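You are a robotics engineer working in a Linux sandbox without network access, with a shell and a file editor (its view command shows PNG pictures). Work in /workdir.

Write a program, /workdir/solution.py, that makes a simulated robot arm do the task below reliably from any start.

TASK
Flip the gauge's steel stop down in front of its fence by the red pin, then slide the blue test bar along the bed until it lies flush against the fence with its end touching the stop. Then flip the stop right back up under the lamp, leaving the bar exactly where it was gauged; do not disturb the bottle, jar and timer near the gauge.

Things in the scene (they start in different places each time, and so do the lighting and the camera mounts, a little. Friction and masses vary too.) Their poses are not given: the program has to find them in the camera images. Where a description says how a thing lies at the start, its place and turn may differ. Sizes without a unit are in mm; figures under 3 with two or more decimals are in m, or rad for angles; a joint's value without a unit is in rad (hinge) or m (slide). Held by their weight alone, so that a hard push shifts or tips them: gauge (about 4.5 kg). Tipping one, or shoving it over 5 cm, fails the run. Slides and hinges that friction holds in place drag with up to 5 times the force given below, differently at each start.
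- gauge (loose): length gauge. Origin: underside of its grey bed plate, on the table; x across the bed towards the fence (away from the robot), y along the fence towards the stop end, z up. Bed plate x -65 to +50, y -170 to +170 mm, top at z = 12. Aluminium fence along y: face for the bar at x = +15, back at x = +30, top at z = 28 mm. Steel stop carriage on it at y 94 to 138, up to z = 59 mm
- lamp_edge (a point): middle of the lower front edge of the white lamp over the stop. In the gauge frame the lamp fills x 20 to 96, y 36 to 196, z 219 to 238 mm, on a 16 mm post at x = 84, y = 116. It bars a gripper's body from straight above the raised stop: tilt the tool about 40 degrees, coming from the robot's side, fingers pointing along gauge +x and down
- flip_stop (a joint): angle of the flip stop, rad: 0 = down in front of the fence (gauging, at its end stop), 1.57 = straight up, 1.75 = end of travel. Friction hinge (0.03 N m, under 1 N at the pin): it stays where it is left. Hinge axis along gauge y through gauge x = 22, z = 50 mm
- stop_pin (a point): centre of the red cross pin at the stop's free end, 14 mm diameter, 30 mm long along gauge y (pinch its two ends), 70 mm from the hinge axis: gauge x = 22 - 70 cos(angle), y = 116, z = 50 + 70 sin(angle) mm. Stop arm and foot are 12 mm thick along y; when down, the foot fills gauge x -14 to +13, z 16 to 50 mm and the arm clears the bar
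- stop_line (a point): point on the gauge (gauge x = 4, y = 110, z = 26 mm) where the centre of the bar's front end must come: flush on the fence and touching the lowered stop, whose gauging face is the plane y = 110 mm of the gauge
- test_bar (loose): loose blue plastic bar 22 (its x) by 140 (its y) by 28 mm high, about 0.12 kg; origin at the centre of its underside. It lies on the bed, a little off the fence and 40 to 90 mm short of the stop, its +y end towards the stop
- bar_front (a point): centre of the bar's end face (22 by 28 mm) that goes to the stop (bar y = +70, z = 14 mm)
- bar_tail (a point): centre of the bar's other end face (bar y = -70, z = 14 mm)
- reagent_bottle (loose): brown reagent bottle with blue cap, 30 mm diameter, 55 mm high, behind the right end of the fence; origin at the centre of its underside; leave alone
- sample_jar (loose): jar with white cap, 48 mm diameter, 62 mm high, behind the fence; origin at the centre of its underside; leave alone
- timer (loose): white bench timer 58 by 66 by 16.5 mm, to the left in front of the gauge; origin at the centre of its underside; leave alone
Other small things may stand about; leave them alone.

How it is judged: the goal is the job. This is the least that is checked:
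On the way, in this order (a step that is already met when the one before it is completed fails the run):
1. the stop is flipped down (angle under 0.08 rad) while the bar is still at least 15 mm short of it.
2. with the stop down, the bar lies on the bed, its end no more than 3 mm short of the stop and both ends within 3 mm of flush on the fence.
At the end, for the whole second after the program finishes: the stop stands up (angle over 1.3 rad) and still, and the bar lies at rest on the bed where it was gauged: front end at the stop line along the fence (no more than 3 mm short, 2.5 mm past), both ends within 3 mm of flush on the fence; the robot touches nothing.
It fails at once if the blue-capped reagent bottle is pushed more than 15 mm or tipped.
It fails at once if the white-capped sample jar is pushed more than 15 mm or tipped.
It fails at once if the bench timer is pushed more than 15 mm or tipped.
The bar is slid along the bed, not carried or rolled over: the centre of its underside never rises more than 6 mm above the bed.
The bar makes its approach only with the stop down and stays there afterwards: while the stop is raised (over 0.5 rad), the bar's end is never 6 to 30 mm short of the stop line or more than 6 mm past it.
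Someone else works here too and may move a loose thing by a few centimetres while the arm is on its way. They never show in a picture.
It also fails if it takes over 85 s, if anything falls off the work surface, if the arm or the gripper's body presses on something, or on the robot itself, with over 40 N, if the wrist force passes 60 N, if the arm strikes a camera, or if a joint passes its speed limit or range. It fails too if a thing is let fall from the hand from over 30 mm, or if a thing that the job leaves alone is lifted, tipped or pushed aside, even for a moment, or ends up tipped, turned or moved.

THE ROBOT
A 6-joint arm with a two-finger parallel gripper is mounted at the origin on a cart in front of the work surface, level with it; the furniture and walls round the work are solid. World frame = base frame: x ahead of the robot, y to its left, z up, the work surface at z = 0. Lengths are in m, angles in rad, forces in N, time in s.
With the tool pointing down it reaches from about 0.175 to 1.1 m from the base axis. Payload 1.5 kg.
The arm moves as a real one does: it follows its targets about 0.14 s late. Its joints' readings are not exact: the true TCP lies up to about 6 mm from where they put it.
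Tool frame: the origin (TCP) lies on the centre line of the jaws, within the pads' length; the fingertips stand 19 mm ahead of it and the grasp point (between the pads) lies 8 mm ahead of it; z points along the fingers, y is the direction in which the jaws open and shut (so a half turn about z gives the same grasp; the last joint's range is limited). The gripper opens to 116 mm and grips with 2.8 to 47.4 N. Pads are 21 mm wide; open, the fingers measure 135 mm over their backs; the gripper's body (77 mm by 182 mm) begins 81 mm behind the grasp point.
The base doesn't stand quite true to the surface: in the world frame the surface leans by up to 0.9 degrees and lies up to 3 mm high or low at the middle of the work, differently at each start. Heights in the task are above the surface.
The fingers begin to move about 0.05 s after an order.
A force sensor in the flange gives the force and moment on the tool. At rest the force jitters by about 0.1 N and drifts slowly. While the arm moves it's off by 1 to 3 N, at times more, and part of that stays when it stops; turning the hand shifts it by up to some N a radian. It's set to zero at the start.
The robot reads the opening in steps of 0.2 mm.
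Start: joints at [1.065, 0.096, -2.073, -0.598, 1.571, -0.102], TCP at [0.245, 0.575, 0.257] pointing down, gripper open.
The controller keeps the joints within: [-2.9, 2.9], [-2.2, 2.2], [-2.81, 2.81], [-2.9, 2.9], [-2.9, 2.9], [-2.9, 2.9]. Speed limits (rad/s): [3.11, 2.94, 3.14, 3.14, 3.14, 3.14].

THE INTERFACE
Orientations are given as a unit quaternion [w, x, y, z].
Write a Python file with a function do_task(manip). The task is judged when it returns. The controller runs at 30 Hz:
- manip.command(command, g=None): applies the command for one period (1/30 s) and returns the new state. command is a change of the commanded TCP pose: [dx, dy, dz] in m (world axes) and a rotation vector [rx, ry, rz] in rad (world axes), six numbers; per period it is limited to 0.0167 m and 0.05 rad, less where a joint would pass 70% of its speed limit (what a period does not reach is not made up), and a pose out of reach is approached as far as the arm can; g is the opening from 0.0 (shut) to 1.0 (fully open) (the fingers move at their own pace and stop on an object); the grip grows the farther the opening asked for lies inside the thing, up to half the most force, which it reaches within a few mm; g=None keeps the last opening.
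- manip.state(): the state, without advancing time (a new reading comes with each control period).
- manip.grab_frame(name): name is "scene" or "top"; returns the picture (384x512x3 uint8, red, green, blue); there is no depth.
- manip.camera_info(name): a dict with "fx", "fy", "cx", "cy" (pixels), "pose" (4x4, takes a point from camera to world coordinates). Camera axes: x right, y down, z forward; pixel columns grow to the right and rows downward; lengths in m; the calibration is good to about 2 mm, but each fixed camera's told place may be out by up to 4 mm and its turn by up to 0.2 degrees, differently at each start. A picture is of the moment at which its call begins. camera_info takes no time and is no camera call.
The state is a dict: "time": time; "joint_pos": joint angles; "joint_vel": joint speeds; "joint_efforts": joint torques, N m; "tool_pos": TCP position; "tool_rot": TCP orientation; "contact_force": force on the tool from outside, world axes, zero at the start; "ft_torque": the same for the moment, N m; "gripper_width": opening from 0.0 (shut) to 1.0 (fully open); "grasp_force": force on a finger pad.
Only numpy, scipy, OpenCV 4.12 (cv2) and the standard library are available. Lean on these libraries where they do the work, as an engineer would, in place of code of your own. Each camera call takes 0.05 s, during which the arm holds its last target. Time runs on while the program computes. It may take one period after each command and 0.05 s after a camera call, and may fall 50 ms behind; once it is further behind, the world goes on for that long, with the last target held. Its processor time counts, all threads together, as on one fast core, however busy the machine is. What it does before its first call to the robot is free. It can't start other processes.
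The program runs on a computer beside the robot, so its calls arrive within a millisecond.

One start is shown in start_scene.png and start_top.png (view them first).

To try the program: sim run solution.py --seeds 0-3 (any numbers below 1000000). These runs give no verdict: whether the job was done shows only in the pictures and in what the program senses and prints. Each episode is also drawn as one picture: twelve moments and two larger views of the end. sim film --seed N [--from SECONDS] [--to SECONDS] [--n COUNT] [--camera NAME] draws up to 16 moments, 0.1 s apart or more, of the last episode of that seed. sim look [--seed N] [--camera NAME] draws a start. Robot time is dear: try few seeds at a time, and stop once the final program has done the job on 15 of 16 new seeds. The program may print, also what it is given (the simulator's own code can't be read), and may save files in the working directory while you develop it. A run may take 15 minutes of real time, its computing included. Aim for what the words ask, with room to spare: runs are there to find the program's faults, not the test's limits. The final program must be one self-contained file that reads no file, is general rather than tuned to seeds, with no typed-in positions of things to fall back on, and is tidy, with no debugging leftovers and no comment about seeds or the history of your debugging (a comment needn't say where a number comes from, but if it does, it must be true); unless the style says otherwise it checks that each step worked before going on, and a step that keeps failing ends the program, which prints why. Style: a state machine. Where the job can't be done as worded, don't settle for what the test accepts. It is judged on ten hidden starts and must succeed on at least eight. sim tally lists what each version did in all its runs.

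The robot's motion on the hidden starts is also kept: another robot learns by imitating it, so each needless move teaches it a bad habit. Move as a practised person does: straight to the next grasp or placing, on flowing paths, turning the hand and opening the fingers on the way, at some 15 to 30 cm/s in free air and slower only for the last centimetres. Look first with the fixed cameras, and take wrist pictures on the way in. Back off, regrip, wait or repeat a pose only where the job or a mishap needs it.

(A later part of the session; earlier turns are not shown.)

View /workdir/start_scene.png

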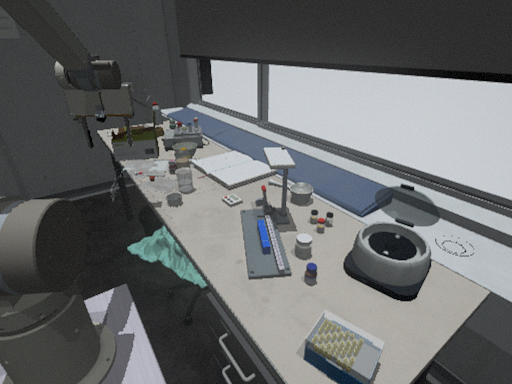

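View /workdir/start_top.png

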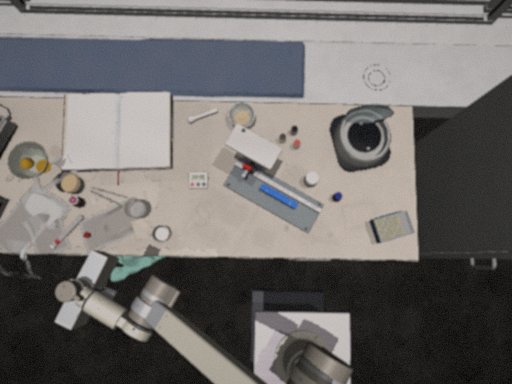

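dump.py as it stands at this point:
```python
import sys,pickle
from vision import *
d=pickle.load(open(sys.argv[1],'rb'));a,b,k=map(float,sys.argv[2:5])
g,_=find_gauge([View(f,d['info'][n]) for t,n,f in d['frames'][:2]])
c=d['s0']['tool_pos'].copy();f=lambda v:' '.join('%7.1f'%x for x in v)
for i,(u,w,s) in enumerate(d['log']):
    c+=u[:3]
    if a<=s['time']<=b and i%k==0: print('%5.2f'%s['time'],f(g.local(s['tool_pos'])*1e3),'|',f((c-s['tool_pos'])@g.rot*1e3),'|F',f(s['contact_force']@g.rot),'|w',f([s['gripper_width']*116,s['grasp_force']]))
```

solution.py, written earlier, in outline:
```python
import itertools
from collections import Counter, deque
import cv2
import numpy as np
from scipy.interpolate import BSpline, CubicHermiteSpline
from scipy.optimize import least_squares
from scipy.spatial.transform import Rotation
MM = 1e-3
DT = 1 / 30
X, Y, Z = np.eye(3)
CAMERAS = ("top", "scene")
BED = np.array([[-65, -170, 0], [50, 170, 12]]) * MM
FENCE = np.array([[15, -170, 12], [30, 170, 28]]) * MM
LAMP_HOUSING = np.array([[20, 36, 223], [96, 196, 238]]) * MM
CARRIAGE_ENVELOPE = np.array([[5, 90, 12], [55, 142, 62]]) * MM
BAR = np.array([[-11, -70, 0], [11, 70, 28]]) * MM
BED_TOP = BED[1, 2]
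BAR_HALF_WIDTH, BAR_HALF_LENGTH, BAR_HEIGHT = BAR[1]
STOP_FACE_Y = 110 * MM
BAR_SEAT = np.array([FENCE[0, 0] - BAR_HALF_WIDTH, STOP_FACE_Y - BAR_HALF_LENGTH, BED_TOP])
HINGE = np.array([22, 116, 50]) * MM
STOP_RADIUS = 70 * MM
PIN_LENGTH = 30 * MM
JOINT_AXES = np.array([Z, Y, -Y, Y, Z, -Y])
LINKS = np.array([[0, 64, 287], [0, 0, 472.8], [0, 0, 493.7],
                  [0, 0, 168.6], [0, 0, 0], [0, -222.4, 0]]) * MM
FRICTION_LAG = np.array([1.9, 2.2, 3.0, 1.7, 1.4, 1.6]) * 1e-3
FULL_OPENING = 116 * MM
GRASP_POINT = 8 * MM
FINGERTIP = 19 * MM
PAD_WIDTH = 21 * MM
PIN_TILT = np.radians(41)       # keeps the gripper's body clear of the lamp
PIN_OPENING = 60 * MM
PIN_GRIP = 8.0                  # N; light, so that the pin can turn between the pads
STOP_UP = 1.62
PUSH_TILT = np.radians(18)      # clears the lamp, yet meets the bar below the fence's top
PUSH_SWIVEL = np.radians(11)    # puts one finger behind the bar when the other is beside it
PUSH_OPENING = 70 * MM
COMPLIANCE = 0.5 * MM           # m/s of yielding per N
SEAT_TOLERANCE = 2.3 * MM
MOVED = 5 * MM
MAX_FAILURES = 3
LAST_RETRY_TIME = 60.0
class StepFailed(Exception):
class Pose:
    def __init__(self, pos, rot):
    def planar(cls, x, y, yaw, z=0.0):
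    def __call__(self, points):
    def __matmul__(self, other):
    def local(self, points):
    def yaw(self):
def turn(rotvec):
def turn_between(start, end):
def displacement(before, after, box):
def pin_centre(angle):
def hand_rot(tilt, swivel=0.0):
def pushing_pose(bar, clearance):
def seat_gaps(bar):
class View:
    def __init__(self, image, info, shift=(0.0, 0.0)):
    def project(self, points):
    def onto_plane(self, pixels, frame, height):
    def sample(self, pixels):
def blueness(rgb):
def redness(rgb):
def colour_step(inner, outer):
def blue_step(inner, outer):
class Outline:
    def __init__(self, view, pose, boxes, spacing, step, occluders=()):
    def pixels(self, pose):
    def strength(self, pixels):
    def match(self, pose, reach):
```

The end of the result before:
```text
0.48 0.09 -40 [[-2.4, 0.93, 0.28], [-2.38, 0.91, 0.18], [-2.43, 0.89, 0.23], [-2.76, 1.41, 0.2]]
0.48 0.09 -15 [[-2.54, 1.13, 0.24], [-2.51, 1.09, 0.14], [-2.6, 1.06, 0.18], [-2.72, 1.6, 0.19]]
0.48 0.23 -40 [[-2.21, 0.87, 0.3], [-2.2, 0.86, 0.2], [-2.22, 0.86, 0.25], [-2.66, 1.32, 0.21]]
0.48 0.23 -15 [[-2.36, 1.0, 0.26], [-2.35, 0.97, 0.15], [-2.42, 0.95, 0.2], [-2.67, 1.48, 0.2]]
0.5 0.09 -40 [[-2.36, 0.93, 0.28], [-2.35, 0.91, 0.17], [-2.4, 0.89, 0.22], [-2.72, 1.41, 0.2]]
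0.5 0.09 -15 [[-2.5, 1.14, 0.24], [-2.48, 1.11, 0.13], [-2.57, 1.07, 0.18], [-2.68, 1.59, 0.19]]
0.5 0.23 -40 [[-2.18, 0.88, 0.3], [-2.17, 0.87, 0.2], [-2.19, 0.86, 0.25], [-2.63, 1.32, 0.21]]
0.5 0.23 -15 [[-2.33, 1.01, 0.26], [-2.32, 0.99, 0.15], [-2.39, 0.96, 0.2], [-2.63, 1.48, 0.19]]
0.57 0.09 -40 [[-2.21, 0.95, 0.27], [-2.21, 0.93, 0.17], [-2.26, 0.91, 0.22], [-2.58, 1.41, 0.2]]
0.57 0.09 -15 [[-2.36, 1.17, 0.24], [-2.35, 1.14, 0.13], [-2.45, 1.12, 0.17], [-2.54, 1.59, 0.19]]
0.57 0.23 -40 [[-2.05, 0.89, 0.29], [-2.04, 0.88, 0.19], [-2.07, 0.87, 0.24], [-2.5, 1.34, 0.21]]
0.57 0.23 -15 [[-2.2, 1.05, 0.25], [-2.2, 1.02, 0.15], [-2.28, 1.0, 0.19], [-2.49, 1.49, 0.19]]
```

```bash
cd /workdir; mv trace.py tracer.py; cat > tv2.py <<'E'
from solution import *
import pickle,time
for i in range(8):
    d=pickle.load(open(f'data/s{i}.pkl','rb'))
    vs=[View(d[n][0],d[n+'_info']) for n in CAMERAS];g=find_gauge(vs)
    t=time.time();g2,s=refit_gauge(vs,g);b=find_bar(vs,g2);a=find_stop_angle(vs,g2);t=time.time()-t
    err=[round(displacement(track_gauge(vs,g@Pose.planar(*o)),g,BED)*1e3,1) for o in((0,.03,0),(.03,0,0),(.015,0,0),(0,-.012,0),(-.02,.02,.15),(-.02,0,0))]
    print(i,round(s,2),round(refit_gauge(vs[:1],g)[1],2),round(refit_bar(vs,g@b)[1],2),(seat_gaps(b)*1e3).round(1),round(a,2),round(t,3),err)
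E
OMP_NUM_THREADS=1 python3 tv2.py; cat solution.py tracer.py harness.py > dev.py; sim run dev.py --seeds 0; python3 dump.py data/r_0.36087.pkl 2.6 30 2
```

```text
0 0.87 0.83 0.86 [43.4  8.4  5.9] 1.43 0.055 [np.float64(0.1), np.float64(0.2), np.float64(0.2), np.float64(1.4), np.float64(0.1), np.float64(0.1)]
1 0.82 0.82 0.79 [68.8  9.7 11. ] 1.64 0.027 [np.float64(0.1), np.float64(0.1), np.float64(0.1), np.float64(0.1), np.float64(0.1), np.float64(0.1)]
2 0.78 0.78 0.82 [50.6  6.2 11.2] 1.52 0.022 [np.float64(0.2), np.float64(0.5), np.float64(0.5), np.float64(0.4), np.float64(0.3), np.float64(0.4)]
3 0.74 0.68 0.89 [68.3  8.8 15.5] 1.41 0.022 [np.float64(0.2), np.float64(0.4), np.float64(0.4), np.float64(3.6), np.float64(0.2), np.float64(0.1)]
4 0.74 0.62 0.88 [73.   3.7  5.2] 1.56 0.022 [np.float64(0.1), np.float64(0.2), np.float64(0.2), np.float64(4.4), np.float64(0.2), np.float64(0.1)]
5 0.81 0.75 1.0 [46.8  7.1  5.4] 1.51 0.02 [np.float64(0.1), np.float64(0.2), np.float64(0.1), np.float64(0.2), np.float64(0.1), np.float64(0.2)]
6 0.73 0.68 0.94 [57.2  4.2  6.9] 1.6 0.014 [np.float64(0.6), np.float64(1.1), np.float64(1.2), np.float64(2.6), np.float64(0.7), np.float64(1.1)]
7 0.74 0.7 0.96 [58.6  3.4  6.6] 1.67 0.018 [np.float64(0.2), np.float64(0.1), np.float64(0.1), np.float64(2.8), np.float64(0.2), np.float64(0.1)]
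seed 0: ran (14.89 s, 0.09 s of it while the program computed)
  peaks (forces smoothed over 0.04 s; joint_speed as a share of its limit): {'wrist_N': 39.7, 'joint_speed': 0.33}
  printed:
       look 0.0 [500.6, 144.0, 0.9] -37.0 gaps [43.5  8.4  5.9] ang 1.43
       look 2.6 [500.4, 143.1, 0.9] -36.99 gaps [43.4  8.2  6.4] ang 1.43
    reach_pin 0.2-2.7  [0. 0. 0.]
    pinch_pin 2.7-4.2 F 13.9 [ 0.  -0.6  0. ]
       look 5.9 [499.8, 142.8, 0.9] -36.89 gaps [42.8  8.7  6. ] ang 0.09
    lower_stop 4.2-6.0 F 14.4 [ 0.  -0.6  0. ]
    reach_bar 6.0-7.6  [ 0.  -0.6  4.1]
    slide_bar 7.6-8.0 F 24.8 [ 0.  -0.6  4.1]
    Retrying after slide_bar: the hand touched something on its way.
    recover 8.0-8.7 F 4.7 [ 0.  -0.6  4.1]
       look 8.7 [502.9, 143.8, 0.9] -36.27 gaps [39.4  8.2  3.8] ang 0.07
    reach_bar 8.8-10.1  [ 0.  -0.6  3.9]
    slide_bar 10.1-10.4 F 39.9 [ 0.  -0.6  3.9]
    Retrying after slide_bar: the hand touched something on its way.
    recover 10.4-11.1 F 10.9 [ 0.  -0.6  3.9]
       look 11.1 [512.3, 147.5, 0.8] -37.43 gaps [38.9  7.1  3.4] ang 0.06
    reach_bar 11.2-12.5  [ 0.  -0.6  4. ]
    slide_bar 12.5-12.9 F 42.0 [ 0.  -0.6  4. ]
    Giving up in slide_bar: the hand touched something on its way.
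    /workdir/data/r_0.36087.pkl
seed 0 drawn, picture: /workdir/pics/film_10_0.png
1 run
 2.61    -0.8   116.3   132.0 |     7.3     4.0    -7.6 |F     7.4    -3.6     3.2 |w    60.0     0.0
 2.77     5.5   118.8   125.6 |     1.5     1.4    -1.5 |F     7.3    -3.4     3.0 |w    60.0     0.0
 2.84     6.1   119.6   125.6 |     0.7     0.1    -1.0 |F     7.2    -3.5     3.6 |w    57.1     0.0
 2.91     6.3   120.0   126.0 |     0.5    -0.9    -1.2 |F     7.3    -3.7     3.9 |w    50.1     0.0
 2.98     6.3   120.1   126.2 |     0.5    -1.7    -1.4 |F     7.0    -3.8     3.7 |w    46.5     0.0
 3.04     6.4   120.3   126.5 |     0.5    -2.5    -1.8 |F     6.8    -3.5     3.7 |w    44.6     0.0
 3.11     6.7   120.2   126.9 |     0.3    -3.2    -2.4 |F     7.1    -2.9     3.6 |w    43.3     0.0
 3.17     7.3   120.2   127.3 |    -0.2    -3.8    -3.1 |F     7.0    -3.6     3.3 |w    42.1     0.0
 3.24     7.7   120.1   127.7 |    -0.7    -4.4    -3.8 |F     7.0    -3.6     3.7 |w    40.9     0.0
 3.31     8.0   120.0   127.6 |    -1.1    -4.9    -4.1 |F     7.3    -3.3     3.7 |w    39.7     0.0
 3.38     8.0   119.1   126.9 |    -1.2    -4.7    -3.8 |F     7.1    -3.8     3.7 |w    38.5     0.0
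 3.44     7.6   117.6   125.8 |    -1.0    -3.6    -2.9 |F     7.0    -3.4     3.9 |w    37.3     0.0
 3.51     7.2   116.2   124.7 |    -0.6    -2.4    -1.9 |F     6.9    -3.1     3.5 |w    36.1     0.0
 3.58     6.9   115.1   124.1 |    -0.3    -1.3    -1.1 |F     6.9    -3.4     3.6 |w    34.9     0.0
 3.64     6.8   114.6   123.8 |    -0.1    -0.6    -0.6 |F     7.1    -3.5     3.4 |w    33.7     0.0
 3.71     6.8   114.7   123.9 |    -0.0    -0.4    -0.4 |F     7.1     1.0     2.1 |w    32.5     2.3
 3.77     6.8   114.6   123.9 |     0.0    -0.1    -0.2 |F     6.8    -1.0     2.3 |w    32.8     1.2
 3.84     6.8   114.6   123.9 |     0.1     0.2     0.1 |F     6.1    -0.9     1.8 |w    32.8     1.4
 3.91     6.9   114.5   123.9 |     0.0     0.4     0.1 |F     5.9    -0.3     1.1 |w    33.0     1.5
 3.98     6.8   114.6   123.9 |    -0.1     0.5    -0.0 |F     6.2     3.8     0.1 |w    32.3     3.7
 4.04     6.8   114.8   124.0 |    -0.5     0.8    -0.3 |F     6.3     9.5    -1.1 |w    31.3     6.3
 4.11     6.8   114.6   123.9 |    -1.1     1.5    -0.7 |F     6.6     5.7    -0.8 |w    30.8     4.5
 4.17     6.8   114.7   123.9 |    -1.5     1.9    -1.0 |F     6.7     7.2    -1.4 |w    30.4     7.0
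 4.24     6.8   114.7   123.9 |    -2.2     2.4    -1.1 |F     6.2     7.5     0.9 |w    30.3     9.1
 4.31     6.8   114.7   123.9 |    -4.7     0.6    -2.4 |F     9.4     8.5     1.0 |w    30.3     9.4
 4.38     6.3   114.7   123.9 |    -7.3     0.2    -3.1 |F    10.1     4.2    -2.5 |w    30.3     8.9
 4.44     5.3   114.8   123.7 |    -9.8     0.2    -4.5 |F    11.0     1.1    -1.7 |w    30.3     8.7
 4.51     3.2   114.9   123.2 |   -12.0     0.1    -6.1 |F    11.5     0.6    -0.7 |w    30.3     8.4
 4.58     0.1   114.9   122.4 |   -13.6     0.2    -7.2 |F    11.3     0.2     1.0 |w    30.3     8.3
 4.64    -3.7   115.0   121.2 |   -14.7     0.5    -7.9 |F    10.8    -1.0     3.8 |w    30.3     8.1
 4.71    -8.5   115.1   119.3 |   -15.1     0.5    -8.9 |F     9.9    -4.0     6.6 |w    30.3     8.0
 4.78   -14.4   115.2   116.4 |   -14.4     0.3    -9.6 |F     9.0    -5.6     7.2 |w    30.3     8.1
 4.84   -20.9   115.3   112.5 |   -13.0     0.2    -9.8 |F     9.6    -4.3     5.6 |w    30.3     8.1
 4.91   -27.3   115.2   107.8 |   -11.3     0.2    -9.9 |F    11.5    -2.1     3.7 |w    30.3     8.1
 4.97   -33.1   115.2   102.4 |    -9.6     0.3    -9.8 |F    12.6    -0.9     2.1 |w    30.3     8.1
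 5.04   -37.8   115.3    97.5 |    -8.3     0.2   -10.5 |F    14.3    -2.1     1.6 |w    30.3     7.9
 5.11   -41.9   115.3    92.3 |    -6.5     1.5   -10.2 |F    13.9    -2.3     1.8 |w    30.3     7.6
 5.17   -45.3   115.4    87.0 |    -4.5     3.5    -9.2 |F    14.3    -2.9     2.8 |w    30.3     7.2
 5.24   -48.3   115.2    81.3 |    -3.0     3.7    -9.0 |F    14.1     0.4     3.9 |w    30.3     6.8
 5.31   -50.9   115.0    75.7 |    -1.4     4.1    -8.2 |F    12.5     1.7     3.8 |w    30.3     6.3
 5.38   -52.7   115.0    70.5 |    -0.3     4.3    -7.3 |F    12.0     1.6     4.9 |w    30.3     6.0
 5.44   -53.8   115.1    65.6 |     0.6     4.3    -5.9 |F    11.3    -0.0     5.5 |w    30.3     5.8
 5.51   -54.6   115.1    61.2 |     1.2     4.4    -4.1 |F    11.4    -0.3     5.6 |w    30.1     5.5
 5.58   -55.0   115.2    57.7 |     1.7     4.4    -2.1 |F    10.9    -0.1     5.5 |w    30.1     5.4
 5.64   -55.1   115.2    54.9 |     2.3     4.4    -0.4 |F    10.4    -0.6     5.7 |w    30.1     5.3
 5.71   -55.1   115.3    53.2 |     2.6     4.3     0.3 |F     8.2    -3.1     6.0 |w    30.1     5.3
 5.78   -55.0   115.5    52.0 |     2.6     4.0     0.5 |F     5.3    -6.6     6.2 |w    30.1     5.7
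 5.84   -54.9   115.8    51.4 |     2.2     3.7     0.1 |F    -0.4   -12.4    11.3 |w    30.1     6.6
 5.91   -54.7   115.9    51.2 |     1.8     3.1     2.1 |F     0.2   -12.0    12.9 |w    30.3     6.3
 6.08   -54.3   117.3    51.7 |     0.2     0.4     1.1 |F     6.9    -3.4     3.9 |w    44.5     0.0
 6.14   -54.3   117.8    51.8 |    -2.5     0.1     3.8 |F     6.9    -3.6     3.7 |w    53.0     0.0
 6.21   -54.9   118.4    52.5 |    -6.5    -0.2     9.2 |F     7.3    -4.1     3.3 |w    61.5     0.0
 6.28   -56.8   120.1    55.4 |   -11.3    -1.7    14.9 |F     7.2    -3.7     2.8 |w    67.9     0.0
 6.34   -61.1   121.4    61.4 |   -15.7    -3.0    19.5 |F     7.6    -3.6     3.0 |w    69.4     0.0
 6.41   -67.6   121.8    70.0 |   -11.2   -14.5    20.5 |F     7.0    -3.0     2.6 |w    69.9     0.0
 6.47   -74.1   119.8    80.8 |    -2.1   -30.1    13.0 |F     5.6    -2.1     3.6 |w    69.9     0.0
 6.54   -78.1   112.4    90.8 |     6.3   -41.9     4.3 |F     5.9    -2.8     4.1 |w    69.9     0.0
 6.61   -77.6    97.8    96.0 |    11.0   -47.4    -0.6 |F     6.3    -2.4     3.7 |w    69.9     0.0
 6.67   -74.1    78.4    96.6 |    13.5   -48.4    -1.5 |F     7.3    -2.5     3.8 |w    69.9     0.0
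 6.74   -68.9    57.5    96.0 |    14.4   -47.8    -1.5 |F     7.2    -2.8     3.1 |w    69.9     0.0
 6.81   -62.6    36.8    95.7 |    14.1   -46.6    -2.1 |F     8.4    -3.1     2.3 |w    69.9     0.0
 6.88   -56.0    16.3    95.2 |    13.0   -44.7    -3.4 |F     8.3    -2.5     3.5 |w    69.9     0.0
 6.94   -49.4    -3.2    94.6 |    11.4   -42.0    -6.1 |F     7.5    -2.4     2.8 |w    69.9     0.0
 7.06   -40.5   -31.9    91.5 |     5.8   -26.7   -13.0 |F     7.5    -3.2     2.7 |w    69.9     0.0
 7.12   -36.9   -41.9    89.0 |     4.8   -13.7   -22.6 |F     7.1    -3.4     3.2 |w    69.9     0.0
 7.19   -33.2   -46.9    83.8 |     0.5    -8.0   -29.4 |F     7.7    -2.8     3.9 |w    69.9     0.0
 7.26   -32.8   -50.2    72.6 |    -0.7    -4.6   -27.5 |F     7.5    -2.2     2.4 |w    69.9     0.0
 7.33   -35.0   -52.9    59.1 |     0.9    -1.8   -19.8 |F     7.6    -1.8     1.5 |w    69.9     0.0
 7.39   -36.3   -54.5    48.2 |     2.2    -0.1   -10.7 |F     7.0    -2.4     2.3 |w    69.9     0.0
 7.46   -36.8   -55.1    41.3 |     2.7     0.5    -5.0 |F     7.1    -2.2     1.2 |w    69.9     0.0
 7.53   -36.5   -54.7    38.5 |     2.3     0.2    -3.5 |F     7.5    -2.1     1.6 |w    69.9     0.0
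 7.59   -35.9   -54.1    37.7 |     1.7    -0.5    -3.9 |F     3.5    -5.9     7.3 |w    69.9     2.7
 7.66   -35.8   -54.0    37.3 |     2.2    -0.0    -1.4 |F    -4.0   -11.1    19.2 |w    70.1     8.7
 7.72   -35.7   -54.0    37.2 |     2.7     2.3    -0.4 |F    -5.0   -12.0    20.3 |w    70.1     9.2
 7.79   -35.6   -54.0    37.3 |     4.4     5.7     0.5 |F    -5.5   -10.5    18.3 |w    70.1     8.3
 7.86   -34.6   -53.6    37.2 |     5.2    10.6     1.3 |F    -4.4   -13.2    19.8 |w    70.1     8.8
 7.92   -33.0   -51.9    37.1 |     5.1    15.4     2.1 |F     1.4   -15.5    15.5 |w    70.1     6.7
 7.99   -31.0   -46.0    37.8 |    -1.7    -6.2    -4.0 |F     6.6    -4.3     2.0 |w    70.1     0.4
 8.06   -29.0   -40.4    39.5 |    -3.7   -11.8    -5.7 |F     7.8    -0.7     1.6 |w    70.1     0.0
 8.12   -28.5   -39.7    40.4 |    -4.1   -12.5    -6.5 |F     7.0    -2.5     2.0 |w    69.9     0.0
 8.19   -28.9   -41.3    39.6 |    -4.1   -11.3    -5.2 |F     7.3    -1.9     2.3 |w    69.9     0.0
 8.26   -30.1   -43.7    38.3 |    -6.5   -10.6    -1.4 |F     8.4    -1.5     2.3 |w    69.9     0.5
 8.32   -31.9   -46.0    38.1 |    -9.4   -11.8     2.3 |F    10.2    -0.6     5.0 |w    69.9     1.4
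 8.39   -34.9   -49.3    38.7 |   -11.7   -10.6     8.0 |F     7.6    -2.3     1.4 |w    69.9     0.0
 8.46   -39.2   -53.6    41.7 |   -12.7    -7.6    12.3 |F     7.5    -2.4     1.4 |w    69.9     0.0
 8.53   -44.4   -56.9    47.0 |   -12.1    -4.9    14.2 |F     7.0    -2.2     0.8 |w    69.9     0.0
 8.59   -49.2   -58.3    54.2 |   -10.8    -3.4    13.0 |F     7.6    -2.5     0.9 |w    69.9     0.0
 8.66   -53.4   -58.6    61.6 |    -8.7    -3.0     9.0 |F     8.0    -3.3     1.0 |w    69.9     0.0
 8.82   -58.9   -57.5    72.9 |    -1.4    -2.9    -0.9 |F     7.2    -2.2     1.5 |w    69.9     0.0
 8.89   -59.4   -57.5    73.3 |     4.2    -0.8     1.5 |F     7.2    -2.4     1.8 |w    69.9     0.0
 8.96   -59.8   -58.3    72.4 |     9.6     1.5     6.1 |F     7.4    -3.0     1.4 |w    69.9     0.0
 9.07   -55.7   -56.2    75.4 |    12.5     1.6     8.5 |F     7.3    -3.0     1.6 |w    69.9     0.0
 9.14   -50.3   -53.1    80.1 |    15.6     0.9     8.6 |F     7.2    -2.0     2.1 |w    69.9     0.0
 9.21   -43.8   -50.5    84.5 |    15.2    -0.3    -2.8 |F     6.9    -3.6     1.2 |w    69.9     0.0
 9.28   -35.9   -47.5    87.6 |     5.7    -2.8   -16.8 |F     7.8    -2.4     3.9 |w    69.9     0.0
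 9.34   -30.6   -45.1    84.9 |     0.1    -5.7   -24.5 |F     8.2    -1.7     2.8 |w    69.9     0.0
 9.41   -28.6   -44.2    77.1 |    -2.2    -7.3   -25.8 |F     7.5    -2.5     3.7 |w    69.9     0.0
 9.47   -28.8   -45.3    66.3 |    -2.4    -6.8   -21.8 |F     8.1    -2.5     2.4 |w    69.9     0.0
 9.54   -29.7   -46.9    56.0 |    -1.9    -5.7   -14.8 |F     7.8    -2.4     0.7 |w    69.9     0.0
 9.61   -30.6   -48.3    48.3 |    -1.0    -4.4    -8.4 |F     8.5    -2.3     2.1 |w    69.9     0.0
 9.68   -30.9   -48.9    44.1 |    -0.7    -3.8    -5.4 |F     7.9    -3.1     1.9 |w    69.9     0.0
 9.74   -30.7   -48.7    42.4 |    -0.9    -3.9    -5.0 |F     7.4    -2.8     1.9 |w    69.9     0.0
 9.81   -30.3   -48.4    41.7 |    -1.3    -4.3    -5.4 |F     7.7    -2.9     2.1 |w    69.9     0.0
 9.88   -30.1   -48.1    40.8 |    -1.5    -4.6    -5.7 |F     7.5    -2.5     2.2 |w    69.9     0.0
 9.94   -30.0   -48.1    39.5 |    -1.6    -4.6    -5.7 |F     7.5    -2.4     2.0 |w    69.9     0.0
10.01   -30.1   -48.1    38.1 |    -1.6    -4.5    -5.4 |F     7.3    -2.7     1.9 |w    69.9     0.0
10.07   -29.9   -48.0    37.2 |    -2.3    -5.4    -3.8 |F     0.8    -9.0    16.6 |w    69.9     7.3
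10.14   -29.9   -48.0    36.9 |    -0.8    -3.5    -2.4 |F    -5.5   -13.0    26.4 |w    69.9    12.2
10.21   -29.8   -48.0    36.9 |     0.5    -0.6    -1.3 |F    -5.5   -12.7    25.5 |w    69.9    11.8
10.28   -29.8   -48.0    36.9 |     1.8     4.2    -0.4 |F   -10.8   -16.7    33.4 |w    69.9    15.6
10.34   -28.9   -47.0    36.8 |     2.3     9.6     0.3 |F    -8.4   -19.6    32.7 |w    69.9    15.5
10.41   -27.3   -43.8    37.0 |     1.9    13.7     0.8 |F    -4.4   -20.5    27.1 |w    69.9    12.6
10.47   -25.4   -38.5    37.5 |    -4.6   -12.3    -5.5 |F     4.1    -8.4     9.9 |w    69.9     3.9
10.54   -24.6   -36.5    37.9 |    -5.5   -14.2    -6.0 |F     9.7    -2.8     3.6 |w    69.9     1.1
10.61   -24.4   -36.2    38.0 |    -5.6   -14.6    -6.1 |F     8.1    -3.5     2.5 |w    69.9     0.4
10.68   -24.5   -36.5    37.9 |    -7.3   -14.9    -3.5 |F     8.7    -1.7     3.4 |w    69.9     0.6
10.74   -25.7   -37.8    37.8 |   -10.6   -17.1    -1.3 |F    10.1    -0.2     5.0 |w    69.9     1.5
10.81   -28.1   -40.7    37.8 |   -13.2   -17.0     4.1 |F     9.8    -0.6     4.1 |w    70.1     1.2
10.88   -32.4   -45.1    39.6 |   -14.3   -14.5     9.2 |F     8.0    -2.8     1.1 |w    69.9     0.0
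10.94   -38.0   -49.6    43.6 |   -13.6   -11.1    12.7 |F     8.3    -2.9     0.7 |w    69.9     0.0
11.01   -43.3   -52.0    50.1 |   -12.2    -9.0    12.9 |F     7.8    -2.8     1.2 |w    69.9     0.0
11.07   -47.8   -52.9    57.6 |   -10.4    -8.0    10.3 |F     7.3    -2.7     0.8 |w    69.9     0.0
11.14   -51.3   -52.8    64.6 |    -7.7    -7.8     5.1 |F     6.8    -3.2     2.1 |w    69.9     0.0
11.31   -55.0   -51.7    73.1 |     1.4    -6.0    -0.8 |F     7.4    -2.7     1.7 |w    69.9     0.0
11.38   -55.4   -52.1    72.7 |     5.5    -3.8     2.2 |F     7.7    -3.0     1.5 |w    69.9     0.0
11.44   -55.4   -52.3    72.3 |    11.4    -0.9     7.3 |F     7.1    -3.2     0.6 |w    69.9     0.0
11.56   -48.6   -47.6    77.7 |    12.2    -2.2     7.3 |F     7.2    -3.3     1.9 |w    69.9     0.0
11.62   -42.8   -44.1    82.1 |    15.0    -2.6     2.6 |F     6.9    -3.3     2.2 |w    69.9     0.0
11.69   -35.3   -40.4    86.3 |     9.6    -5.4   -11.2 |F     7.6    -3.6     3.0 |w    69.9     0.0
11.76   -27.7   -36.6    87.5 |     0.9    -9.2   -23.3 |F     8.2    -3.1     3.0 |w    69.9     0.0
11.82   -23.8   -34.2    82.4 |    -3.4   -12.2   -28.2 |F     7.9    -2.9     3.5 |w    69.9     0.0
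11.89   -23.3   -34.1    72.5 |    -4.2   -13.0   -26.5 |F     8.9    -2.9     1.7 |w    69.9     0.0
11.96   -24.2   -35.6    61.4 |    -3.6   -12.1   -20.7 |F     8.6    -2.3     1.3 |w    69.9     0.0
12.03   -25.3   -37.1    52.1 |    -2.8   -10.9   -13.2 |F     8.0    -3.2     1.0 |w    69.9     0.0
12.09   -25.9   -38.2    46.0 |    -2.2    -9.8    -8.4 |F     7.9    -2.3     1.4 |w    69.9     0.0
12.16   -25.9   -38.5    43.3 |    -2.2    -9.6    -6.8 |F     7.5    -2.5     1.5 |w    69.9     0.0
12.22   -25.6   -38.3    42.1 |    -2.4    -9.7    -6.9 |F     7.3    -2.6     2.1 |w    69.9     0.0
12.29   -25.4   -38.2    41.2 |    -2.7    -9.8    -7.2 |F     7.3    -2.7     2.0 |w    69.9     0.0
12.36   -25.3   -38.1    40.1 |    -2.7    -9.9    -7.3 |F     7.6    -2.4     1.9 |w    69.9     0.0
12.43   -25.4   -38.2    38.6 |    -2.7    -9.8    -7.0 |F     7.3    -2.5     1.8 |w    69.9     0.0
12.49   -25.3   -38.2    37.5 |    -2.8    -9.9    -7.1 |F     4.3    -5.6    11.2 |w    69.9     4.5
12.56   -25.1   -38.1    37.1 |    -2.4    -9.5    -4.6 |F    -5.7   -13.9    27.4 |w    69.9    12.7
12.62   -25.1   -38.1    37.0 |    -1.4    -7.7    -3.5 |F    -7.1   -15.1    29.3 |w    69.9    13.6
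12.69   -25.1   -38.1    37.0 |     0.0    -3.9    -2.6 |F    -7.6   -15.1    29.1 |w    69.9    13.5
12.76   -24.7   -37.8    36.9 |     1.0     1.3    -1.7 |F   -10.8   -17.7    35.8 |w    69.9    16.8
12.82   -23.1   -35.8    37.1 |     0.8     6.2    -1.1 |F    -7.1   -19.7    31.5 |w    69.9    14.9
12.89   -21.1   -31.6    37.3 |    -4.9   -14.8    -7.0 |F    -1.7   -19.4    23.0 |w    69.9    10.7
12.96   -19.2   -27.7    38.0 |    -6.8   -18.7    -7.7 |F     8.2    -3.4     4.0 |w    69.9     0.7
13.03   -19.0   -27.5    38.1 |    -7.0   -18.9    -7.8 |F     9.5    -3.8     4.3 |w    69.9     1.3
13.09   -18.9   -27.4    38.1 |    -7.6   -19.1    -6.7 |F     9.0    -3.6     4.0 |w    69.9     1.1
13.16   -19.5   -27.8    38.0 |   -10.9   -20.4    -4.4 |F     9.5    -1.6     4.0 |w    69.9     0.9
13.22   -21.1   -29.6    37.8 |   -14.0   -21.9    -0.4 |F    11.2     0.8     6.4 |w    70.1     2.4
13.29   -24.4   -33.3    38.5 |   -16.0   -20.4     5.2 |F     8.5    -2.4     1.1 |w    69.9     0.0
13.36   -30.3   -38.2    40.8 |   -15.4   -16.9    10.2 |F     8.3    -2.7     0.8 |w    69.9     0.0
13.43   -36.3   -41.4    46.2 |   -13.8   -14.1    12.2 |F     7.5    -2.4     1.7 |w    69.9     0.0
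13.49   -41.3   -42.8    53.4 |   -12.0   -12.7    11.0 |F     6.8    -3.1     1.2 |w    69.9     0.0
13.56   -45.3   -42.9    60.9 |    -9.7   -12.3     7.0 |F     7.4    -3.1     1.5 |w    69.9     0.0
```

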